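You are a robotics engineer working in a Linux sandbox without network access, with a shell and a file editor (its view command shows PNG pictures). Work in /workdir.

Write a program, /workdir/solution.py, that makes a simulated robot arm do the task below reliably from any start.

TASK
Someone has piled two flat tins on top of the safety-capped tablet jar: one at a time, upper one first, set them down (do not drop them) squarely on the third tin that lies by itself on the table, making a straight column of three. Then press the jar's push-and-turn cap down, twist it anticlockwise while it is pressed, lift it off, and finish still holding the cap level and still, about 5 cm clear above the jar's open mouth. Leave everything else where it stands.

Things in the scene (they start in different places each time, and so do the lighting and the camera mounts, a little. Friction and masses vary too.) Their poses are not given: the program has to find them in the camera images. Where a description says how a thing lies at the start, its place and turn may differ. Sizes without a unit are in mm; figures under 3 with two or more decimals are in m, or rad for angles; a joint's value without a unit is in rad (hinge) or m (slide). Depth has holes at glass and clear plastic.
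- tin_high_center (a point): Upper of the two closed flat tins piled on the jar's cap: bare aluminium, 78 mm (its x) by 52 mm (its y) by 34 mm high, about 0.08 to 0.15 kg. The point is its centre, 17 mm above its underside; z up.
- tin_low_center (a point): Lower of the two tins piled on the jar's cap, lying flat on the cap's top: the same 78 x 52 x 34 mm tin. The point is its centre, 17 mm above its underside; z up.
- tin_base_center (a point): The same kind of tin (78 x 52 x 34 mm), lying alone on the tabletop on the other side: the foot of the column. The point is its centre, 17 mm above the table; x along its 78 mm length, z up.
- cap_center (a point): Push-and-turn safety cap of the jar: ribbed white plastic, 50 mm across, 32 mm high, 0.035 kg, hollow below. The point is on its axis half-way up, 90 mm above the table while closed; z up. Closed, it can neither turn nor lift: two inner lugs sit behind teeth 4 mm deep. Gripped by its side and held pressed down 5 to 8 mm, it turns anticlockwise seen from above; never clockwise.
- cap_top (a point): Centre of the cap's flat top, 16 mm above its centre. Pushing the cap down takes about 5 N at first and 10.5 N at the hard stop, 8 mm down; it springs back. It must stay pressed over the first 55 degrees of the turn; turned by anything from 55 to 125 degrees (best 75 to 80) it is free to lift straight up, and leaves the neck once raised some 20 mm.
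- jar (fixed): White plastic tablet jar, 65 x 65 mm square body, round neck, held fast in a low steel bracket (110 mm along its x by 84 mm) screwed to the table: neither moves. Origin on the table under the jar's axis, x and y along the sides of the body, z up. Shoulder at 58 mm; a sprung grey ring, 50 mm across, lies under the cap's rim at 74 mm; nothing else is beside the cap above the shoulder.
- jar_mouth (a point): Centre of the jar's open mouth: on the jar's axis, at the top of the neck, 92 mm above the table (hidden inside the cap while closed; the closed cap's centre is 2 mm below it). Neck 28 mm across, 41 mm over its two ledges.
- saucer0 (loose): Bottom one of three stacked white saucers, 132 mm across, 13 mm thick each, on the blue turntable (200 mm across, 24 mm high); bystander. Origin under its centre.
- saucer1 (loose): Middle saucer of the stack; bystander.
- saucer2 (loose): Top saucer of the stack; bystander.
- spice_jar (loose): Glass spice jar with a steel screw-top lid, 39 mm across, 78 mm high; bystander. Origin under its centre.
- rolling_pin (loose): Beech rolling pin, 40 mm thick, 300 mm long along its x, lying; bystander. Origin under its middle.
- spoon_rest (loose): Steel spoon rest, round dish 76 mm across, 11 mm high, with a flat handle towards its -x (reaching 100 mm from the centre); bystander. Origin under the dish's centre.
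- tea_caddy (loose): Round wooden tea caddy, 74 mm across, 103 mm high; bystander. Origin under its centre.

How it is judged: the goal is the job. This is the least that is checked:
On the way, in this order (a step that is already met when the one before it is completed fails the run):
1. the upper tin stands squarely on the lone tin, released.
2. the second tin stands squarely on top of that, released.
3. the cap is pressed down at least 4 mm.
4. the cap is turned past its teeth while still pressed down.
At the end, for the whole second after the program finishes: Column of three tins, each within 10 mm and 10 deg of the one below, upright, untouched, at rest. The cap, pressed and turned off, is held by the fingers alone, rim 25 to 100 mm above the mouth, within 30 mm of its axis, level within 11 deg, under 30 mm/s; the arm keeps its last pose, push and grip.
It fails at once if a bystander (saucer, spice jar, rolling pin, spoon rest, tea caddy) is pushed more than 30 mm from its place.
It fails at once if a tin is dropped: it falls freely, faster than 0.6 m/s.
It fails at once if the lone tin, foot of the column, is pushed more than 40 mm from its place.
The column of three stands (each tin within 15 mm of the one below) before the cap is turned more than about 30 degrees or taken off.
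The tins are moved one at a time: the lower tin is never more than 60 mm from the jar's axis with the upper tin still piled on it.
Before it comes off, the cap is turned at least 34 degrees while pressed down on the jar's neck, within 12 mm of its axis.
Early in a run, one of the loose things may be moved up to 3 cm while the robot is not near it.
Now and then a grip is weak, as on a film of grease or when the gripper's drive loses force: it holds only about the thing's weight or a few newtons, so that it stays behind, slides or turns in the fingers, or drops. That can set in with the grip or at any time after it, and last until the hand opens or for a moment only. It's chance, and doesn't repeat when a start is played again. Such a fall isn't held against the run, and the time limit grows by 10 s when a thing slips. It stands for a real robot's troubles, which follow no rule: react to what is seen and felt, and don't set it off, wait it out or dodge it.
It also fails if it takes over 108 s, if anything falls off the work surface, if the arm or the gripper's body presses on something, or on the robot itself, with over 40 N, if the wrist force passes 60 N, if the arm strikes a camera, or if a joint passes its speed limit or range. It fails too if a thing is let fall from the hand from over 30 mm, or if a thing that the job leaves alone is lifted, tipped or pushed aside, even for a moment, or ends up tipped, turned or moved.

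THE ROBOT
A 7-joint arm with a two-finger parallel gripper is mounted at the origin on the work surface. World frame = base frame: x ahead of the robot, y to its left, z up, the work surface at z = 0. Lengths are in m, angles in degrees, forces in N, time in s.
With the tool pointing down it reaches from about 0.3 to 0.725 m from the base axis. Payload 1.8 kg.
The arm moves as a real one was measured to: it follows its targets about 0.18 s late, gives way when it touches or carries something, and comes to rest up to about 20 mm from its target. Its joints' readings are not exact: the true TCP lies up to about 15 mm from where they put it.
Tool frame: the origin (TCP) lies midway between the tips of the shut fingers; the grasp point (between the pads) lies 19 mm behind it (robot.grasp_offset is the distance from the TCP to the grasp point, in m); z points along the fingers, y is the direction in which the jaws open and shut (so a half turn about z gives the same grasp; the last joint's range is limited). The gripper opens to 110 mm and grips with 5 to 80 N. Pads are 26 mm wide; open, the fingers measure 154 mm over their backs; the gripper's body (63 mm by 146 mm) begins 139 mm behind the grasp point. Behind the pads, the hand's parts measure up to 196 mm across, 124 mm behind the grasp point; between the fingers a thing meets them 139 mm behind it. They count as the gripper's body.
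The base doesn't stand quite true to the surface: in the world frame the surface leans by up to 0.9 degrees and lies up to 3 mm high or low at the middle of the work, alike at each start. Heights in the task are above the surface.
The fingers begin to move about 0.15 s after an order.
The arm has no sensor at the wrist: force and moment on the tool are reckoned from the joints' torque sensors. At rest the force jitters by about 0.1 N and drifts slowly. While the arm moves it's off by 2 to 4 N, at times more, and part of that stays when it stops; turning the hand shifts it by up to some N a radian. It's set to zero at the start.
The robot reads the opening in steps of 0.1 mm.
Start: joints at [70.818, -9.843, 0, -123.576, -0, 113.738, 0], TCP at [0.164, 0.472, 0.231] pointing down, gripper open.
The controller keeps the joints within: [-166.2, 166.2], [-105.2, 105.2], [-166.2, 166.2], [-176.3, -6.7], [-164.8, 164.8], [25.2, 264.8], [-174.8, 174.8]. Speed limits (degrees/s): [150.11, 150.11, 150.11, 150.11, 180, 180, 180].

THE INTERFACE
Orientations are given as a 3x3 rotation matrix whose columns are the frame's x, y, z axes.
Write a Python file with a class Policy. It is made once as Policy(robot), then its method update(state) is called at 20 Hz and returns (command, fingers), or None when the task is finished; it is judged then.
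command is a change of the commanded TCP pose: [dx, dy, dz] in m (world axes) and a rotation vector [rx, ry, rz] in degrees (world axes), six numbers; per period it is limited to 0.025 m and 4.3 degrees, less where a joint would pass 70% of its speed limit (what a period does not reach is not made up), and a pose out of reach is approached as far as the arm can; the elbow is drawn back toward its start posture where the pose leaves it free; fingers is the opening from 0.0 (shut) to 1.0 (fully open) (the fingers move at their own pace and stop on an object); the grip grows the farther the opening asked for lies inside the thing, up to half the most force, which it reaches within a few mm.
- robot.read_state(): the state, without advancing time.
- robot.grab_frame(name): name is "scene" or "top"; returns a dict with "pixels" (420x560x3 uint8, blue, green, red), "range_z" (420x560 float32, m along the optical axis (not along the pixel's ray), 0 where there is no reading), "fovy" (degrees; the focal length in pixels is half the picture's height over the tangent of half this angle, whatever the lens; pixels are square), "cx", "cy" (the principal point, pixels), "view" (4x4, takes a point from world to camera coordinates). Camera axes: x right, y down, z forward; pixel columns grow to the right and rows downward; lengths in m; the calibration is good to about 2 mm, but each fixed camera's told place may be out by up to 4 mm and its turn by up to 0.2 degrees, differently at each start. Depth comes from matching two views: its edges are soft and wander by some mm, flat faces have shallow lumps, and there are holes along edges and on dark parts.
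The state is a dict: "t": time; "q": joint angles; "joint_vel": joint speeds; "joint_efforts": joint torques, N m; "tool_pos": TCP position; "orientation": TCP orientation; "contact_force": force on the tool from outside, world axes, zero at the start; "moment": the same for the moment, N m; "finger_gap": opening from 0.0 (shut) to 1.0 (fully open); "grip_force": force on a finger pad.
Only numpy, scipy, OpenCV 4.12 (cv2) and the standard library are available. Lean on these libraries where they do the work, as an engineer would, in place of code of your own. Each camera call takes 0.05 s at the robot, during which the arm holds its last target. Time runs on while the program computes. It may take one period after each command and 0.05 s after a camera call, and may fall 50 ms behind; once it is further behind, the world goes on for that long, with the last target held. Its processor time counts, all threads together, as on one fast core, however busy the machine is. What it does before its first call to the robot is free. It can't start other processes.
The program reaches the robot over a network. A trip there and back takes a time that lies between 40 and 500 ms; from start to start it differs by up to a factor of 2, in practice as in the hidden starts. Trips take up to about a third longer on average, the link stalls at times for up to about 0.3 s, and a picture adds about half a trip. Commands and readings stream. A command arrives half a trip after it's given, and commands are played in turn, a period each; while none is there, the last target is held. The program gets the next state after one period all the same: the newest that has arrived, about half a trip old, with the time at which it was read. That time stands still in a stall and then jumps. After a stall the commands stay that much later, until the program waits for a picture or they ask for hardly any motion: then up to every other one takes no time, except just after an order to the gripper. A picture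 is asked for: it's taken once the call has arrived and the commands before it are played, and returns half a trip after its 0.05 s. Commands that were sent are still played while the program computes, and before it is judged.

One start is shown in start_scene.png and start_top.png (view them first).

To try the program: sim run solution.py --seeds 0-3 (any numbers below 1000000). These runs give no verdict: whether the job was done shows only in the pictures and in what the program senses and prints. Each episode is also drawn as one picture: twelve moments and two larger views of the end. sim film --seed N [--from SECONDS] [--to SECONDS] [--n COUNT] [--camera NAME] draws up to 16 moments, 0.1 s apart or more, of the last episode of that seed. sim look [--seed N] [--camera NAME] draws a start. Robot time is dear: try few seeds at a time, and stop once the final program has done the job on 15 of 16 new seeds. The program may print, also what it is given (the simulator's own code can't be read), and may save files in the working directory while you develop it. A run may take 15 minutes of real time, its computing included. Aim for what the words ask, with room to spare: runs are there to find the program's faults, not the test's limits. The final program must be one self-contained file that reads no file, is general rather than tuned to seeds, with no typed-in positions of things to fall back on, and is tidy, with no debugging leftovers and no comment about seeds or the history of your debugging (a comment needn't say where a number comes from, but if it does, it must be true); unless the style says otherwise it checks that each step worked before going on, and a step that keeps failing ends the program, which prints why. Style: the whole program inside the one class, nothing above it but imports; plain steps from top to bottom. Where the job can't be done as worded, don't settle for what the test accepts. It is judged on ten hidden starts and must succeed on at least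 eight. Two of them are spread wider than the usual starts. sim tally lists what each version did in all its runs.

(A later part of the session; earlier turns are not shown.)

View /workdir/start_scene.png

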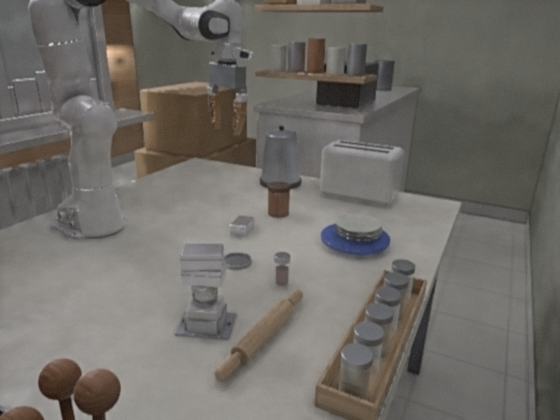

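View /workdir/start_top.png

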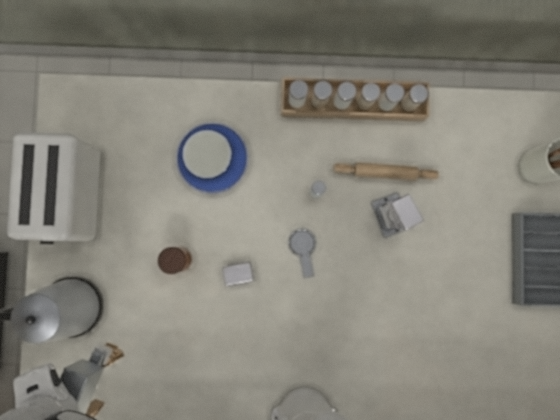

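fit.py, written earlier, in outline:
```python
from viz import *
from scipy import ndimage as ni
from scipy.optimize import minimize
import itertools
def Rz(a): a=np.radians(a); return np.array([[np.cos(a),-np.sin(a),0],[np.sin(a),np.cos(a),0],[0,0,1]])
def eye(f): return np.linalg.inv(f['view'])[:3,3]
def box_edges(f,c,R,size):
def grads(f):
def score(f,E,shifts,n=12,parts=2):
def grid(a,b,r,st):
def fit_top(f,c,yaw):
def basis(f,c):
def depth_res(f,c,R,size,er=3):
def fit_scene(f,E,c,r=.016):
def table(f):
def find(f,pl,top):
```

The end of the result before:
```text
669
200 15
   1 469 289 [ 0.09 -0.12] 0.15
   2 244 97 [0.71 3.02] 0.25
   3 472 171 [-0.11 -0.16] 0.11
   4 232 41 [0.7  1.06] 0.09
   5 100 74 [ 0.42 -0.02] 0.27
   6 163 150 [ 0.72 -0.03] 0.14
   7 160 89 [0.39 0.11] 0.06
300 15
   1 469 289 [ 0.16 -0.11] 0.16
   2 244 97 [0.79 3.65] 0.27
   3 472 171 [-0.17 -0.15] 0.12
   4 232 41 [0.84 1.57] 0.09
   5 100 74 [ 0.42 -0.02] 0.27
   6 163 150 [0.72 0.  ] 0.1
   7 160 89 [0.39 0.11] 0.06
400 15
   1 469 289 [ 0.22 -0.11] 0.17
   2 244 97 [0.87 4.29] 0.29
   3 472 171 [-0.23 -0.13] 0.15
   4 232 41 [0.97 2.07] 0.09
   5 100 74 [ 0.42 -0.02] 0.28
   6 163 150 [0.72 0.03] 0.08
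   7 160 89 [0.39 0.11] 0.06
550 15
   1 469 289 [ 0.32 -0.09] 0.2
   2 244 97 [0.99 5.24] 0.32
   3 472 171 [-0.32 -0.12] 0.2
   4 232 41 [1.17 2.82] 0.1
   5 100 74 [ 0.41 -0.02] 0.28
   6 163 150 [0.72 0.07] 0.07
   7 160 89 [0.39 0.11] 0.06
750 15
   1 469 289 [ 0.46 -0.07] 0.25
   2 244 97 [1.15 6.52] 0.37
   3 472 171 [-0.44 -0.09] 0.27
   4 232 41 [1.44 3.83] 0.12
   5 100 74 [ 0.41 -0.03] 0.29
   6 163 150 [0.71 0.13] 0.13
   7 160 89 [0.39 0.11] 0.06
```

```bash
cd /workdir; cat > z9.py <<'E'
import sys,pickle,glob,numpy as np,cv2,solution
from fit import draw
class Rb:
    def read_state(s): return s.st
    def grab_frame(s,n): return s.f
def load(P,rb,pic): rb.st=pic[1]; rb.f=pic[2]; return P.picture(pic[0])
if __name__=='__main__':
  rows=[]
  for p in sys.argv[1:]:
    log,pics=pickle.load(open(p,'rb')); rb=Rb(); rb.st=log[0][0]; P=solution.Policy(rb); A=[];B=[]
    for pic in pics:
        if pic[0]!='top': continue
        f=load(P,rb,pic)
        if P.table is None: P.table=P.fit_table(f)
        T=P.find_tins(f); items=[(P.box_edges(f,t['pos'],P.spin(t['yaw']),P.TIN),t['pos']) for t in T]
        print(round(pic[1]['t'],1),[((t['pos']*1e3).round(1).tolist(),int(t['yaw']),round(t['score'],2)) for t in T])
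        if len(T)==1:
            P.jar=jar; c=P.find_cap(f); print(c); a=np.linspace(0,2*np.pi,25); r=c+np.c_[.025*np.cos(a),.025*np.sin(a),.016+0*a]; items.append((np.stack([r[:-1],r[1:]],1),c))
        else: jar=T[-1]['pos']
        for E,c in items[:2]: A.append(draw(f,E,c,28,238)); B.append(draw(f,[],c,28,238))
    rows+=[np.hstack((A+A)[:8]),np.hstack((B+B)[:8])]
  cv2.imwrite('v.png',np.vstack(rows))
E
python3 z9.py data/r_*
```

View /workdir/v.png

```text
0.3 [([563.7, -178.6, 11.2], 73, 4.83), ([503.5, 78.8, 149.8], -31, 5.1)]
5.0 [([564.1, -178.2, 11.2], 73, 4.82), ([503.3, 78.9, 149.9], -31, 5.0)]
31.4 [([561.8, -179.2, 45.2], 72, 4.89), ([503.8, 80.8, 115.8], -21, 5.11)]
55.8 [([557.0, -177.5, 79.2], 71, 4.52)]
[0.5049249  0.07711486 0.08287513]
0.3 [([559.0, 305.7, 10.7], -80, 4.07), ([443.1, 442.4, 78.9], 87, 4.16), ([435.6, -289.8, 153.5], 24, 3.63)]
5.1 [([559.0, 305.3, 10.7], -80, 4.07), ([443.2, 442.1, 78.9], 87, 4.16), ([436.2, -290.0, 153.5], 23, 3.37)]
29.0 [([556.7, 307.2, 44.7], -80, 4.26), ([442.9, 441.8, 78.9], 87, 4.14), ([439.4, -295.5, 119.5], 19, 3.46)]
53.5 [([554.5, 311.7, 78.7], -82, 4.14), ([443.0, 442.0, 78.9], 87, 4.17)]
0.3 [([589.4, -132.2, 17.6], 14, 3.35), ([522.9, 153.1, 155.7], -12, 3.67)]
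5.0 [([587.6, -125.4, 17.6], 15, 3.51), ([521.8, 153.6, 155.7], -13, 3.77)]
29.4 [([592.1, -130.1, 51.6], 16, 3.55), ([520.3, 155.0, 121.7], -9, 3.94)]
54.2 [([591.0, -122.7, 85.5], 17, 3.09)]
[0.52601877 0.15194857 0.0886486 ]
```

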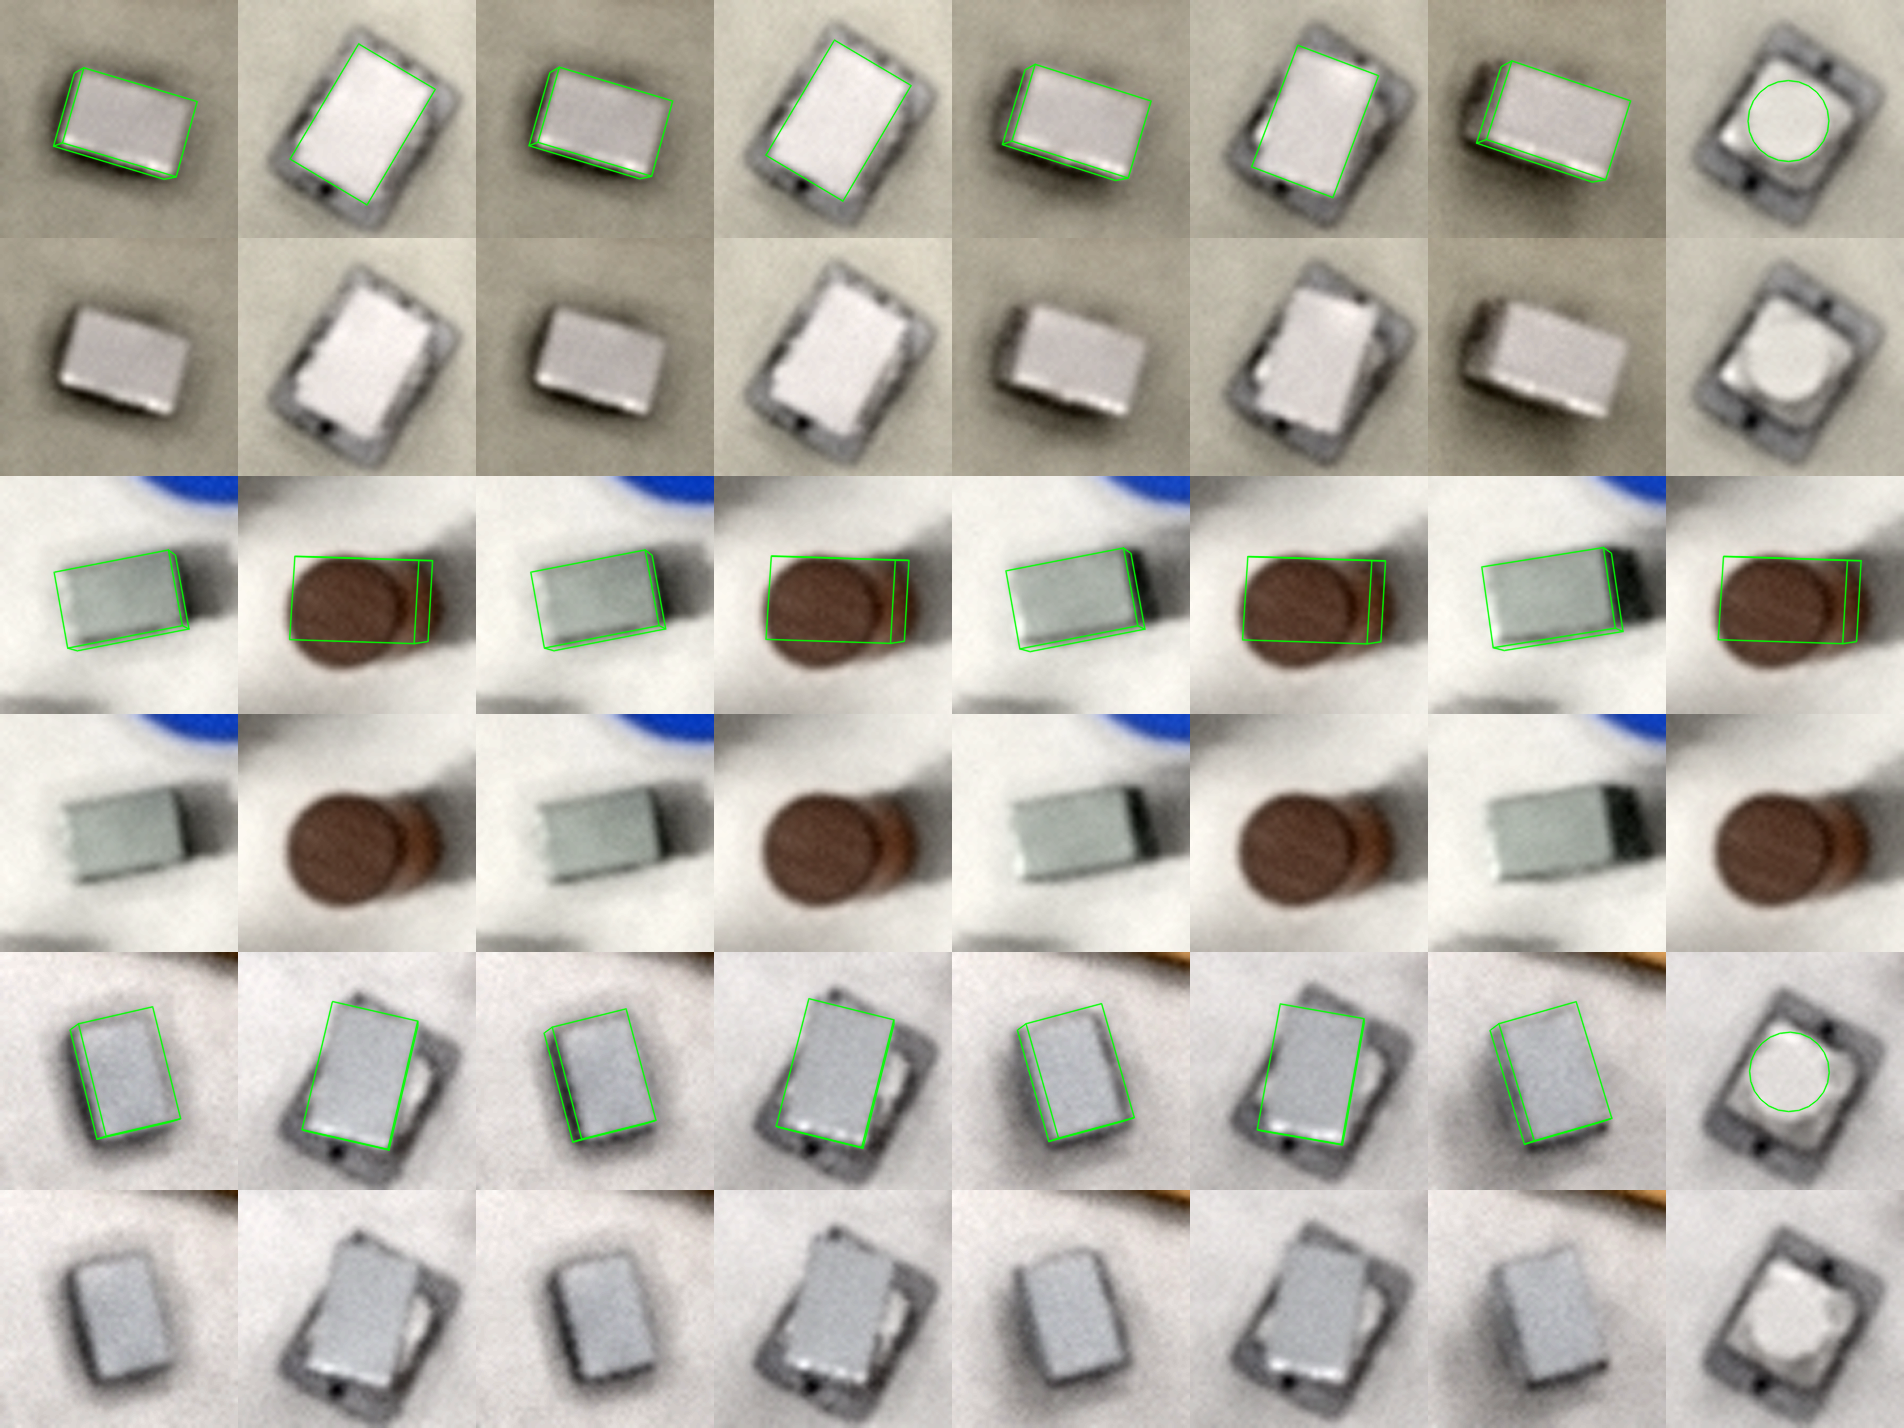

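```bash
cd /workdir; cat > z10.py <<'E'
from z9 import *
np.set_printoptions(precision=1,suppress=True,linewidth=170)
items=[]
for p in sorted(glob.glob('data/r_*'))+sorted(glob.glob('data/p_*')):
    a,b=pickle.load(open(p,'rb')); rb=Rb()
    pics=[('top',a,f) for f in b['top'][:1]] if 'p_' in p else [x for x in b if x[0]=='top'][2:]
    rb.st=pics[0][1]; P=solution.Policy(rb)
    for pic in pics:
        f=load(P,rb,pic); P.table=P.fit_table(f)
        for t in P.find_tins(f):
            u,v=P.project(f,t['pos']+[0,0,.017])[0].astype(int); col=f['pixels'][v-3:v+4,u-3:u+4].mean((0,1)); tab=np.median(f['pixels'][150:350,150:400],(0,1)); r=col/tab
            print(round(t['top'],3),col,round(np.ptp(r)/r.max(),2))
            if t['pos'][1]<.38: items.append((f,t))
def rect(pos,yaw,l,w):
    c=np.array([[-1,-1,0],[1,-1,0],[1,1,0],[-1,1,0],[-1,-1,0]])*[l/2,w/2,0]@P.spin(yaw).T+pos+[0,0,.017]; return np.stack([c[:-1],c[1:]],1)
pickle.dump(items,open('data/items.pk','wb'))
ims=[]
for f,t in items:
    opts=[(t['yaw']+a,l,w) for a in(-4,-2,0,2,4) for l in np.arange(.070,.081,.002) for w in np.arange(.044,.055,.002)]
    i,s,sc=P.best_match(f,[rect(t['pos'],*o) for o in opts],P.grid(P.X,P.Y,.007,.001)); print(round(t['top'],3),s*1e3,np.array(opts[i])*[1,1e3,1e3],round(sc,2))
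    ims.append(draw(f,rect(t['pos']+s,*opts[i]),t['pos'],24,300))
while len(ims)%6: ims.append(ims[0]*0)
cv2.imwrite('v.png',np.vstack([np.hstack(ims[i:i+6]) for i in range(0,len(ims),6)]))
E
python3 z10.py
```

View /workdir/v.png

```text
0.068 [169.9 171.8 174.9] 0.04
0.14 [166.7 168.4 171.4] 0.04
0.102 [170.6 172.3 175.4] 0.04
0.068 [143.8 148.  144.7] 0.03
0.102 [ 77.6  85.7 101.9] 0.22
0.14 [128.  131.8 128.5] 0.03
0.102 [146.3 150.7 147.2] 0.03
0.102 [ 78.   86.2 102.3] 0.21
0.068 [130.6 128.9 128.4] 0.04
0.14 [124.5 122.9 122.3] 0.04
0.102 [131.4 129.8 129.1] 0.04
0.034 [150.7 151.6 150.7] 0.06
0.174 [146.7 147.6 146.9] 0.06
0.034 [166.8 168.3 171.6] 0.04
0.174 [168.4 170.  173.1] 0.04
0.034 [128.3 126.8 126.2] 0.04
0.174 [123.1 121.5 120.9] 0.04
0.034 [144.2 148.4 144.8] 0.04
0.102 [ 78.1  86.4 102.1] 0.21
0.174 [142.4 146.6 142.9] 0.04
0.034 [164.  162.9 168.1] 0.03
0.174 [151.8 150.8 155.6] 0.03
0.034 [99.3 99.5 96.5] 0.05
0.174 [138.1 138.3 134.3] 0.05
0.068 [-1.  2.  0.] [72. 76. 52.] 5.11
0.14 [0. 0. 0.] [-21.  78.  52.] 5.11
0.102 [-1.  1.  0.] [71. 76. 52.] 4.64
0.068 [ 1. -3.  0.] [-80.  72.  54.] 4.54
0.14 [-2.  7.  0.] [19. 80. 54.] 3.57
0.102 [ 0. -2.  0.] [-82.  74.  54.] 4.55
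0.068 [-2.  6.  0.] [16. 80. 48.] 3.8
0.14 [0. 0. 0.] [-9. 78. 54.] 3.85
0.102 [0. 0. 0.] [17. 78. 52.] 3.13
0.034 [-1.  0.  0.] [-52.  72.  48.] 3.94
0.174 [-3.  2.  0.] [-14.  74.  46.] 3.36
0.034 [-1.  3.  0.] [73. 76. 52.] 5.36
0.174 [0. 0. 0.] [-31.  76.  52.] 5.13
0.034 [-4. -2. -0.] [14. 72. 48.] 3.56
0.174 [ 0. -1.  0.] [-12.  80.  50.] 3.64
0.034 [ 1. -4.  0.] [-80.  72.  54.] 4.33
0.174 [-1.  0.  0.] [22. 76. 48.] 4.14
0.034 [-3.  1.  0.] [-91.  74.  48.] 4.8
0.174 [-4. -2. -0.] [-9. 74. 48.] 3.91
0.034 [1. 0. 0.] [25. 80. 54.] 2.67
0.174 [3. 4. 0.] [-20.  72.  46.] 4.16
```

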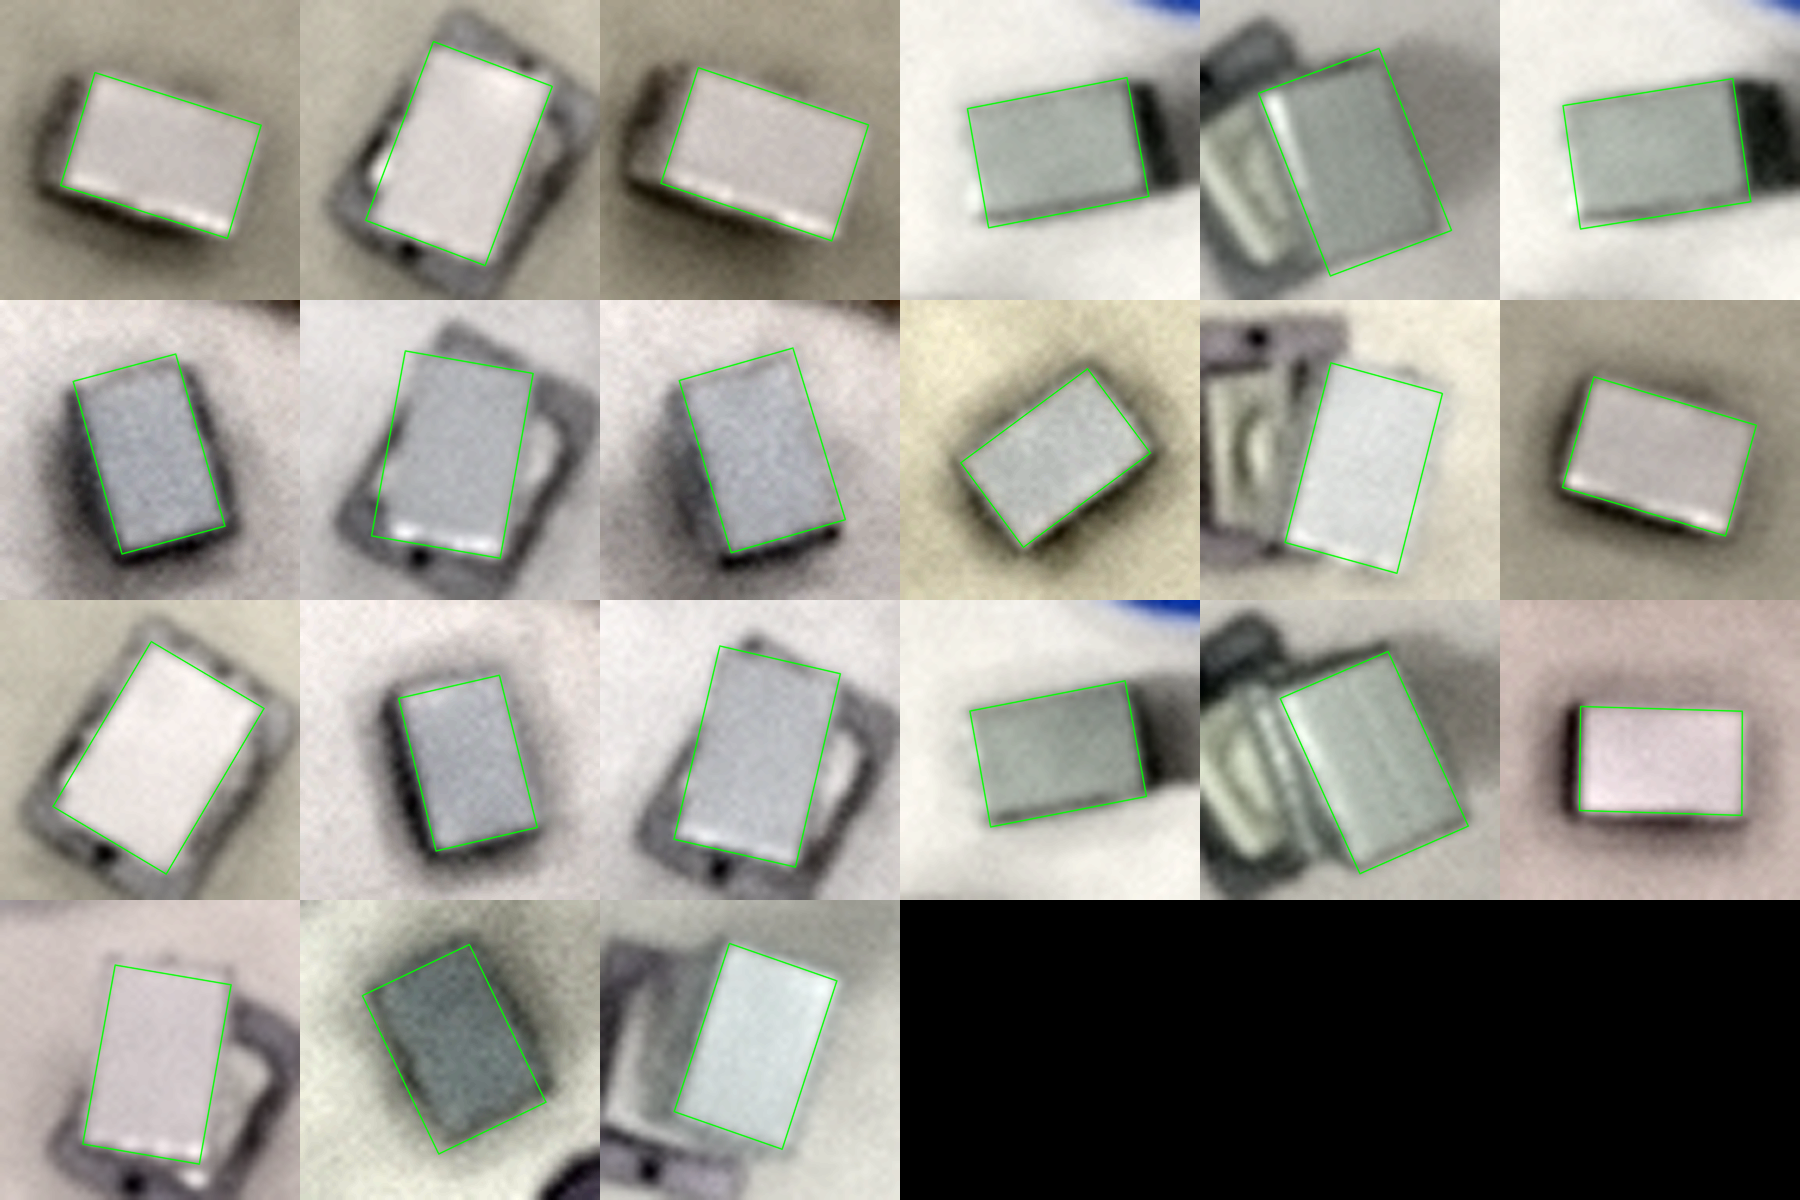

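```bash
cd /workdir; cat > z11.py <<'E'
from z9 import *
np.set_printoptions(precision=1,suppress=True,linewidth=170)
items=pickle.load(open('data/items.pk','rb')); rb=Rb(); rb.st=None; P=solution.Policy(rb)
def rect(pos,yaw,l,w):
    c=np.array([[-1,-1,0],[1,-1,0],[1,1,0],[-1,1,0],[-1,-1,0]])*[l/2,w/2,0]@P.spin(yaw).T+pos+[0,0,.017]; return np.stack([c[:-1],c[1:]],1)
def sc(frame,edges,shifts,fn):
    ends = P.project(frame, edges + shifts[:, None, None])[0].astype(np.float32)
    run = ends[:, :, 1] - ends[:, :, 0]
    spots = ends[:, :, :1] + run[:, :, None] * np.linspace(0.1, 0.9, 10, dtype=np.float32)[:, None]
    dx, dy = (cv2.remap(slope, spots.reshape(len(shifts), -1, 2), None, cv2.INTER_LINEAR).reshape(len(shifts), len(edges), 2, -1, 3).mean(3) for slope in frame["slopes"])
    length = np.linalg.norm(run, axis=-1) + 1e-6
    contrast = np.linalg.norm(dx * run[..., 1, None, None] - dy * run[..., 0, None, None], axis=-1)
    return (fn(contrast / length[..., None]).mean(-1) * length).sum(1) / length.sum(1)
sq=lambda c:np.sqrt(c+1); lg=lambda c:np.log(c+2)
V={'one':(sq,[(-3,1)]),'two':(sq,[(-5,1),(1,1)]),'two-in':(sq,[(-5,1),(1,1),(-13,-1)]),'lg two-in':(lg,[(-5,1),(1,1),(-13,-1)]),'onset':(lg,[(-4,1),(-13,-1)]),'three':(lg,[(-6,1),(-2,1),(2,1),(-14,-1.5)])}
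print(list(V)); ims=[]
for f,t in items:
    S=P.grid(P.X,P.Y,.009,.0005); ya=np.arange(-10,11,1); res=[]
    for n,(fn,rings) in V.items():
        s=np.array([sum(w*sc(f,rect(t['pos'],t['yaw']+a,.078+d*1e-3,.052+d*1e-3),S,fn) for d,w in rings) for a in ya]); i,j=np.unravel_index(s.argmax(),s.shape); res.append(np.r_[S[j][:2]*1e3,ya[i]])
    print(round(t['top'],3),*res)
    r=res[3]; ims.append(draw(f,rect(t['pos']+[r[0]*1e-3,r[1]*1e-3,0],t['yaw']+r[2],.078,.052),t['pos'],24,300))
while len(ims)%6: ims.append(ims[0]*0)
cv2.imwrite('v.png',np.vstack([np.hstack(ims[i:i+6]) for i in range(0,len(ims),6)]))
E
python3 z11.py
```

View /workdir/v.png

```text
['one', 'two', 'two-in', 'lg two-in', 'onset', 'three']
0.068 [-1.5  2.   0. ] [-1.5  2.   0. ] [-1.   1.5  0. ] [-0.5  1.5 -2. ] [-0.5  1.5 -2. ] [-1.   1.5 -2. ]
0.14 [-0.5  0.   2. ] [-0.5  0.   1. ] [-0.5  0.5  1. ] [ 0.   0.5 -2. ] [ 0.5  1.  -1. ] [0.  0.5 1. ]
0.102 [-2.  1. -1.] [-1.5  1.   0. ] [-2.  0. -1.] [-2.  0. -1.] [-2.  0. -1.] [-2.5  0.  -1. ]
0.068 [ 5.  -1.5 -1. ] [ 5.5 -1.  -1. ] [ 5. -1. -1.] [ 5.  -1.5 -1. ] [-3.5 -3.  -1. ] [ 5.  -1.5 -1. ]
0.14 [-4.5  9.  -3. ] [-5.  9. -3.] [-5.  9. -3.] [-5.5  9.  -2. ] [-5.5  9.  -2. ] [-5.5  9.  -4. ]
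0.102 [ 4.5 -1.5 -1. ] [ 5. -1. -1.] [ 4.5 -1.  -1. ] [ 4.5 -1.5  0. ] [ 4. -3. -1.] [ 4.5 -1.5 -1. ]
0.068 [-2.  6.  1.] [-3.  6.  0.] [-0.5  6.5  0. ] [ 2.5 -2.   3. ] [ 2.5 -2.   3. ] [-0.5  8.   2. ]
0.14 [-1.5 -3.   0. ] [-1.  -1.5  1. ] [-1.5 -1.  -2. ] [-1.5 -1.  -2. ] [-1.5 -1.5 -2. ] [-2.  -1.5 -2. ]
0.102 [ 0.  -0.5 -1. ] [ 0.  0. -2.] [ 2.  -1.5  0. ] [ 2.5 -2.   1. ] [ 3.  -2.5  2. ] [ 2.5 -2.   1. ]
0.034 [-1.  -0.5  0. ] [-1.  -0.5  0. ] [-1.  0.  0.] [-1.  0.  0.] [ 0.   0.5 -4. ] [-1.  0. -1.]
0.174 [-3.5  0.  -4. ] [-3.  -0.5 -5. ] [-3.5 -1.  -5. ] [-3.5 -1.5 -6. ] [-4.  -2.5 -5. ] [-4.  -1.5 -4. ]
0.034 [-1.5  3.5  0. ] [-1.   3.5  0. ] [-1.   2.5 -1. ] [-0.5  3.  -2. ] [-0.5  3.  -2. ] [-1.  3. -2.]
0.174 [ 0.5  0.5 -1. ] [0. 0. 0.] [0. 0. 0.] [-0.5  0.5  0. ] [-0.5  1.   0. ] [-0.5  0.5  0. ]
0.034 [-3.5 -1.5  0. ] [-1.5 -1.5  0. ] [-1.  -1.5  1. ] [-2.5  9.   0. ] [-3.  9.  0.] [-1.5 -1.   2. ]
0.174 [-1.5  0.  -1. ] [-0.5 -0.5  0. ] [-1.   0.5  1. ] [-1.   0.5  1. ] [-1.   0.5  1. ] [-1.5  0.5  1. ]
0.034 [ 5. -3. -2.] [ 5.5 -2.5 -2. ] [ 3.5 -2.  -4. ] [ 3.5 -2.  -4. ] [-4. -2.  0.] [ 4. -2. -3.]
0.174 [-1.   0.5 -2. ] [-1.   0.5 -3. ] [-2.5  0.  -1. ] [-3. -1.  1.] [-3. -1.  1.] [-3.  -0.5  1. ]
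0.034 [-3.5  1.   1. ] [-3.  0. -1.] [-2.5 -0.5  0. ] [-2.5  0.  -1. ] [-0.5  0.5 -4. ] [-2.5  0.  -2. ]
0.174 [-3.5 -2.  -2. ] [-3.5 -2.5 -3. ] [-2.5 -1.   0. ] [-2.5 -1.   0. ] [-2.5 -2.5 -2. ] [-3.  -1.5 -1. ]
0.034 [-1.5  0.  -1. ] [-1.5  0.5 -1. ] [-2.   1.5 -1. ] [-1.5  2.  -2. ] [-1.5  2.  -2. ] [-2.  2. -1.]
0.174 [3.5 3.5 5. ] [3.  2.5 7. ] [2.5 2.5 7. ] [-0.5 -0.5  9. ] [-2.5 -2.5  2. ] [ 2.5  2.5 10. ]
```

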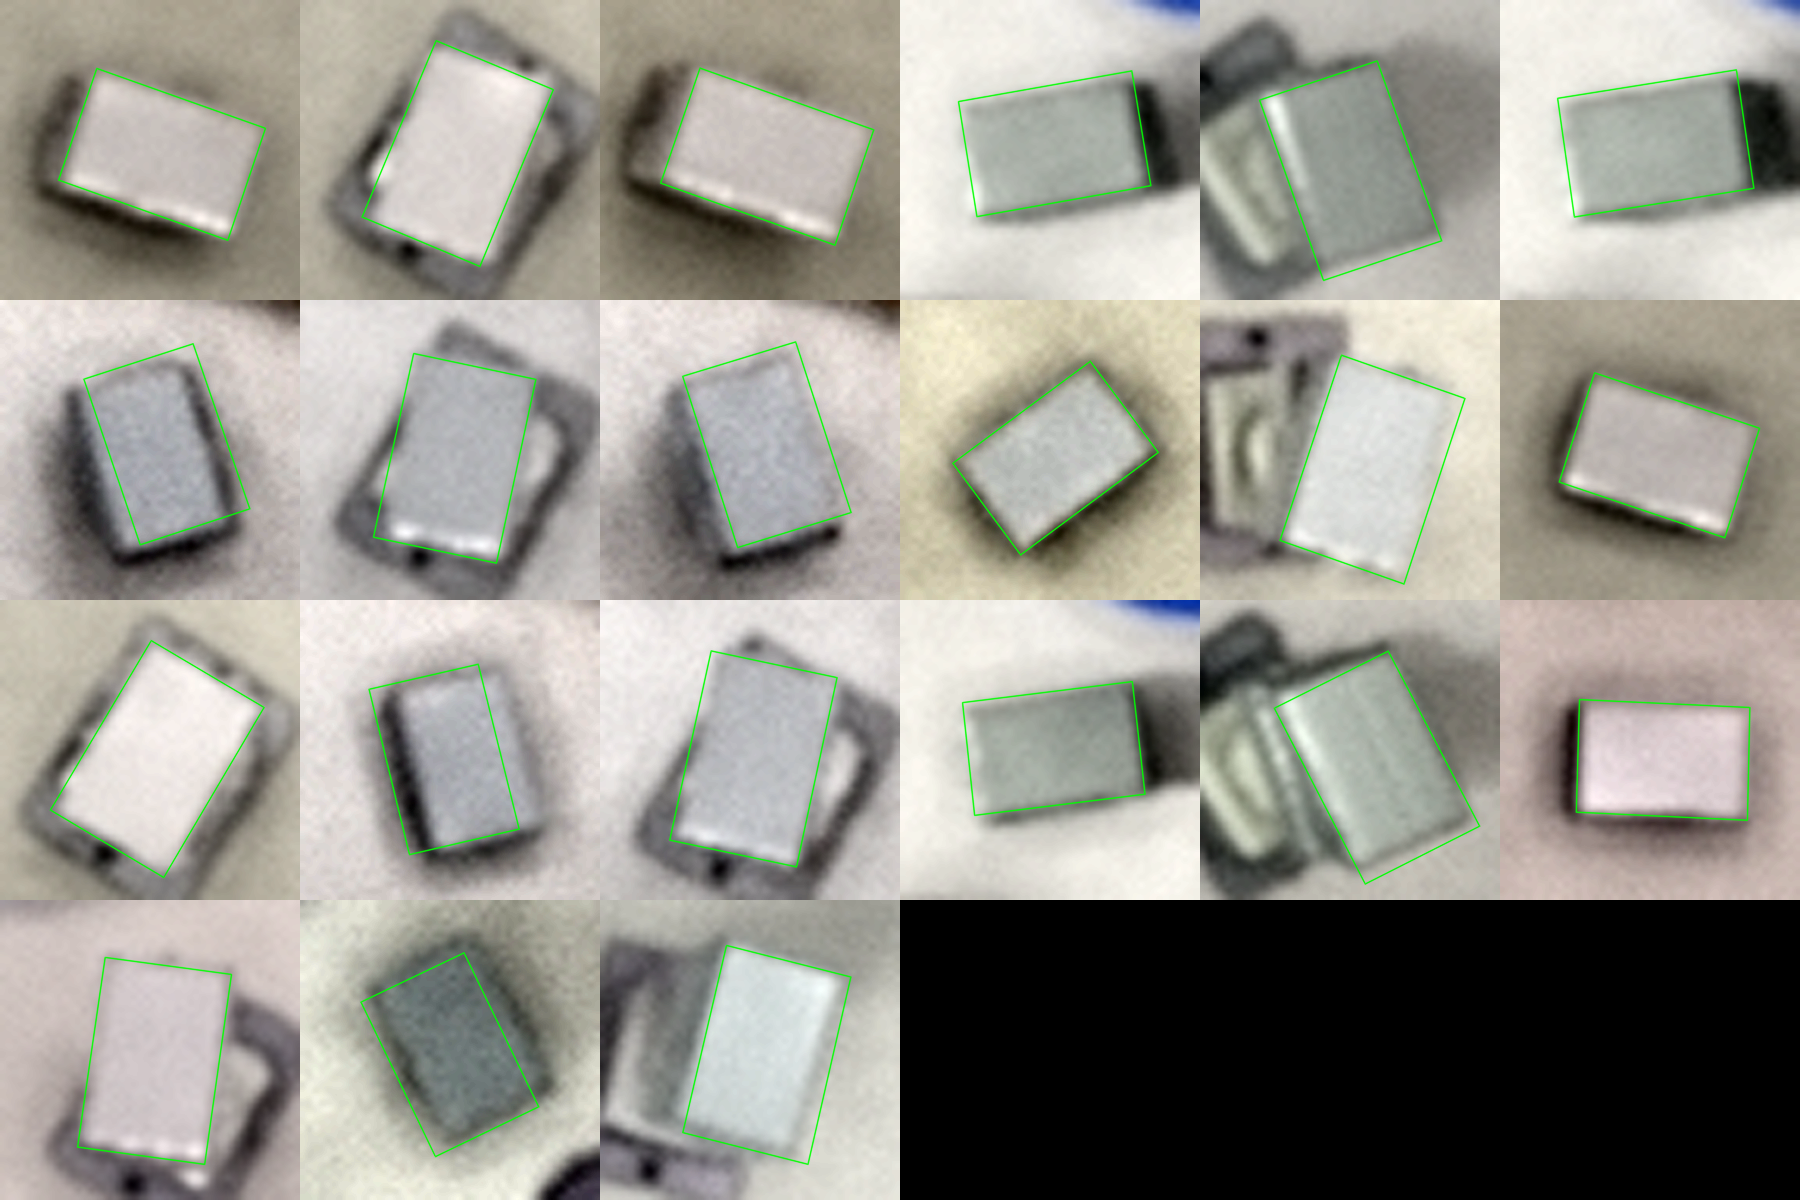

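```bash
cd /workdir; python3 - <<'E'
s=open('z11.py').read()
i=s.index("V={"); s=s[:i]+'''
def un(f,pos,yaw,S,l,w):
    g=P.grid(P.X*l/2,P.Y*w/2,1,1/3)@P.spin(yaw).T+pos+[0,0,.017]
    c=cv2.remap(cv2.GaussianBlur(f['pixels'].astype('f4').mean(2),(0,0),.6),P.project(f,g+S[:,None])[0].astype('f4'),None,cv2.INTER_LINEAR)
    return abs(c-np.median(c,1,keepdims=True)).mean(1)
ims=[]
for f,t in items:
    S=P.grid(P.X,P.Y,.012,.0005); ya=np.arange(-10,11,1); res=[]
    two=np.array([sum(.5*sc(f,rect(t['pos'],t['yaw']+a,.078+d*1e-3,.052+d*1e-3),S,sq) for d in(-5,1)) for a in ya])
    U=np.array([un(f,t['pos'],t['yaw']+a,S,.066,.040) for a in ya])
    for s in(two,two-.15*U,two-.3*U,two-.6*U,-U):
        i,j=np.unravel_index(s.argmax(),s.shape); res.append(np.r_[S[j][:2]*1e3,ya[i]])
    print(round(t['top'],3),*res,U.min().round(1))
    r=res[2]; ims.append(draw(f,rect(t['pos']+[r[0]*1e-3,r[1]*1e-3,0],t['yaw']+r[2],.078,.052),t['pos'],24,300))
while len(ims)%6: ims.append(ims[0]*0)
cv2.imwrite('v.png',np.vstack([np.hstack(ims[i:i+6]) for i in range(0,len(ims),6)]))
'''
open('z12.py','w').write(s)
E
python3 z12.py
```

View /workdir/v.png

```text
0.068 [-1.5  2.   0. ] [-1.   2.5  0. ] [-1.   2.5  0. ] [-2.5  3.  -1. ] [-2.5  2.5 -4. ] 2.4
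0.14 [-0.5  0.   1. ] [-0.5 -0.5  2. ] [-0.5 -0.5  2. ] [-0.5 -1.   2. ] [ 2.5 -2.   3. ] 2.0
0.102 [-1.5  1.   0. ] [-1.5  1.   0. ] [-1.5  1.   0. ] [-2.5  1.5  0. ] [ 1.5  0.  -1. ] 1.6
0.068 [ 5.5 -1.  -1. ] [ 5.5 -0.5  0. ] [ 5.5 -0.5  0. ] [ 6.5 -0.5  1. ] [5.5 0.  4. ] 3.6
0.14 [-5.   9.5 -4. ] [-5.  9. -4.] [-5.  9. -5.] [-6.  6. -7.] [-6.  4. -7.] 3.0
0.102 [ 5. -1. -1.] [ 5.  -0.5  0. ] [ 3.5 -0.5  4. ] [ 4.  -0.5  5. ] [4. 0. 5.] 4.2
0.068 [-3.  6.  0.] [-2.  6.  1.] [-2.  6.  1.] [-2.   5.5  1. ] [-2.   4.5 -1. ] 1.6
0.14 [-1.  -1.5  1. ] [-0.5 -1.5  0. ] [ 0. -2. -1.] [ 1. -2.  0.] [ 2.5 -4.5  1. ] 1.8
0.102 [ 0.  0. -2.] [ 0.  -0.5 -1. ] [ 0.5 -0.5  0. ] [ 0.5 -0.5  0. ] [ 4.  -2.5 10. ] 1.2
0.034 [-1.  -0.5  0. ] [-1.  -0.5  0. ] [-1.  -0.5  0. ] [-1.  -0.5  0. ] [-1.  -0.5  0. ] 1.7
0.174 [-3.  -0.5 -5. ] [-2.  0. -3.] [-2.  0. -3.] [-2.  0. -3.] [-1.5 -0.5 -4. ] 1.3
0.034 [-1.   3.5  0. ] [-1.   3.5 -1. ] [-1.   3.5 -2. ] [-1.5  3.5 -4. ] [-2.  4. -5.] 1.8
0.174 [0. 0. 0.] [0.5 0.  0. ] [ 1.  -0.5  0. ] [ 1.  -0.5  0. ] [ 1. -1.  0.] 2.3
0.034 [-1.5 -1.5  0. ] [-1. -2.  0.] [-0.5 -2.5 -1. ] [-0.5 -2.5 -1. ] [ 9.5 -0.5 -1. ] 1.4
0.174 [-0.5 -0.5  0. ] [-0.5 -0.5  0. ] [-0.5 -1.   0. ] [-4.  -0.5  0. ] [-4.5 -2.  -1. ] 1.5
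0.034 [ 5.5 -2.5 -2. ] [ 5.5 -2.5 -2. ] [ 5.5 -2.  -2. ] [ 6. -2. -1.] [ 7.  -1.5  2. ] 5.2
0.174 [-1.   0.5 -3. ] [-1.   0.5 -4. ] [ 0.  1. -5.] [ 0.5  1.5 -6. ] [-9.   0.5  2. ] 3.7
0.034 [-3.  0. -1.] [-3.   0.5 -1. ] [-3.   0.5 -1. ] [-3.   0.5 -1. ] [-3.5  0.5  0. ] 3.0
0.174 [-3.5 -2.5 -3. ] [-4. -2. -3.] [-4.5 -2.  -4. ] [-0.5 -2.   1. ] [10.5 -3.5  2. ] 1.2
0.034 [-1.5  0.5 -1. ] [-1.  -0.5  1. ] [ 1.  -2.5 -2. ] [-1.5 -4.5 -1. ] [-1.5 -5.5  0. ] 1.2
0.174 [3.  2.5 7. ] [3.5 2.  7. ] [3.5 2.  7. ] [3.5 2.  7. ] [3.5 1.5 7. ] 2.6
```

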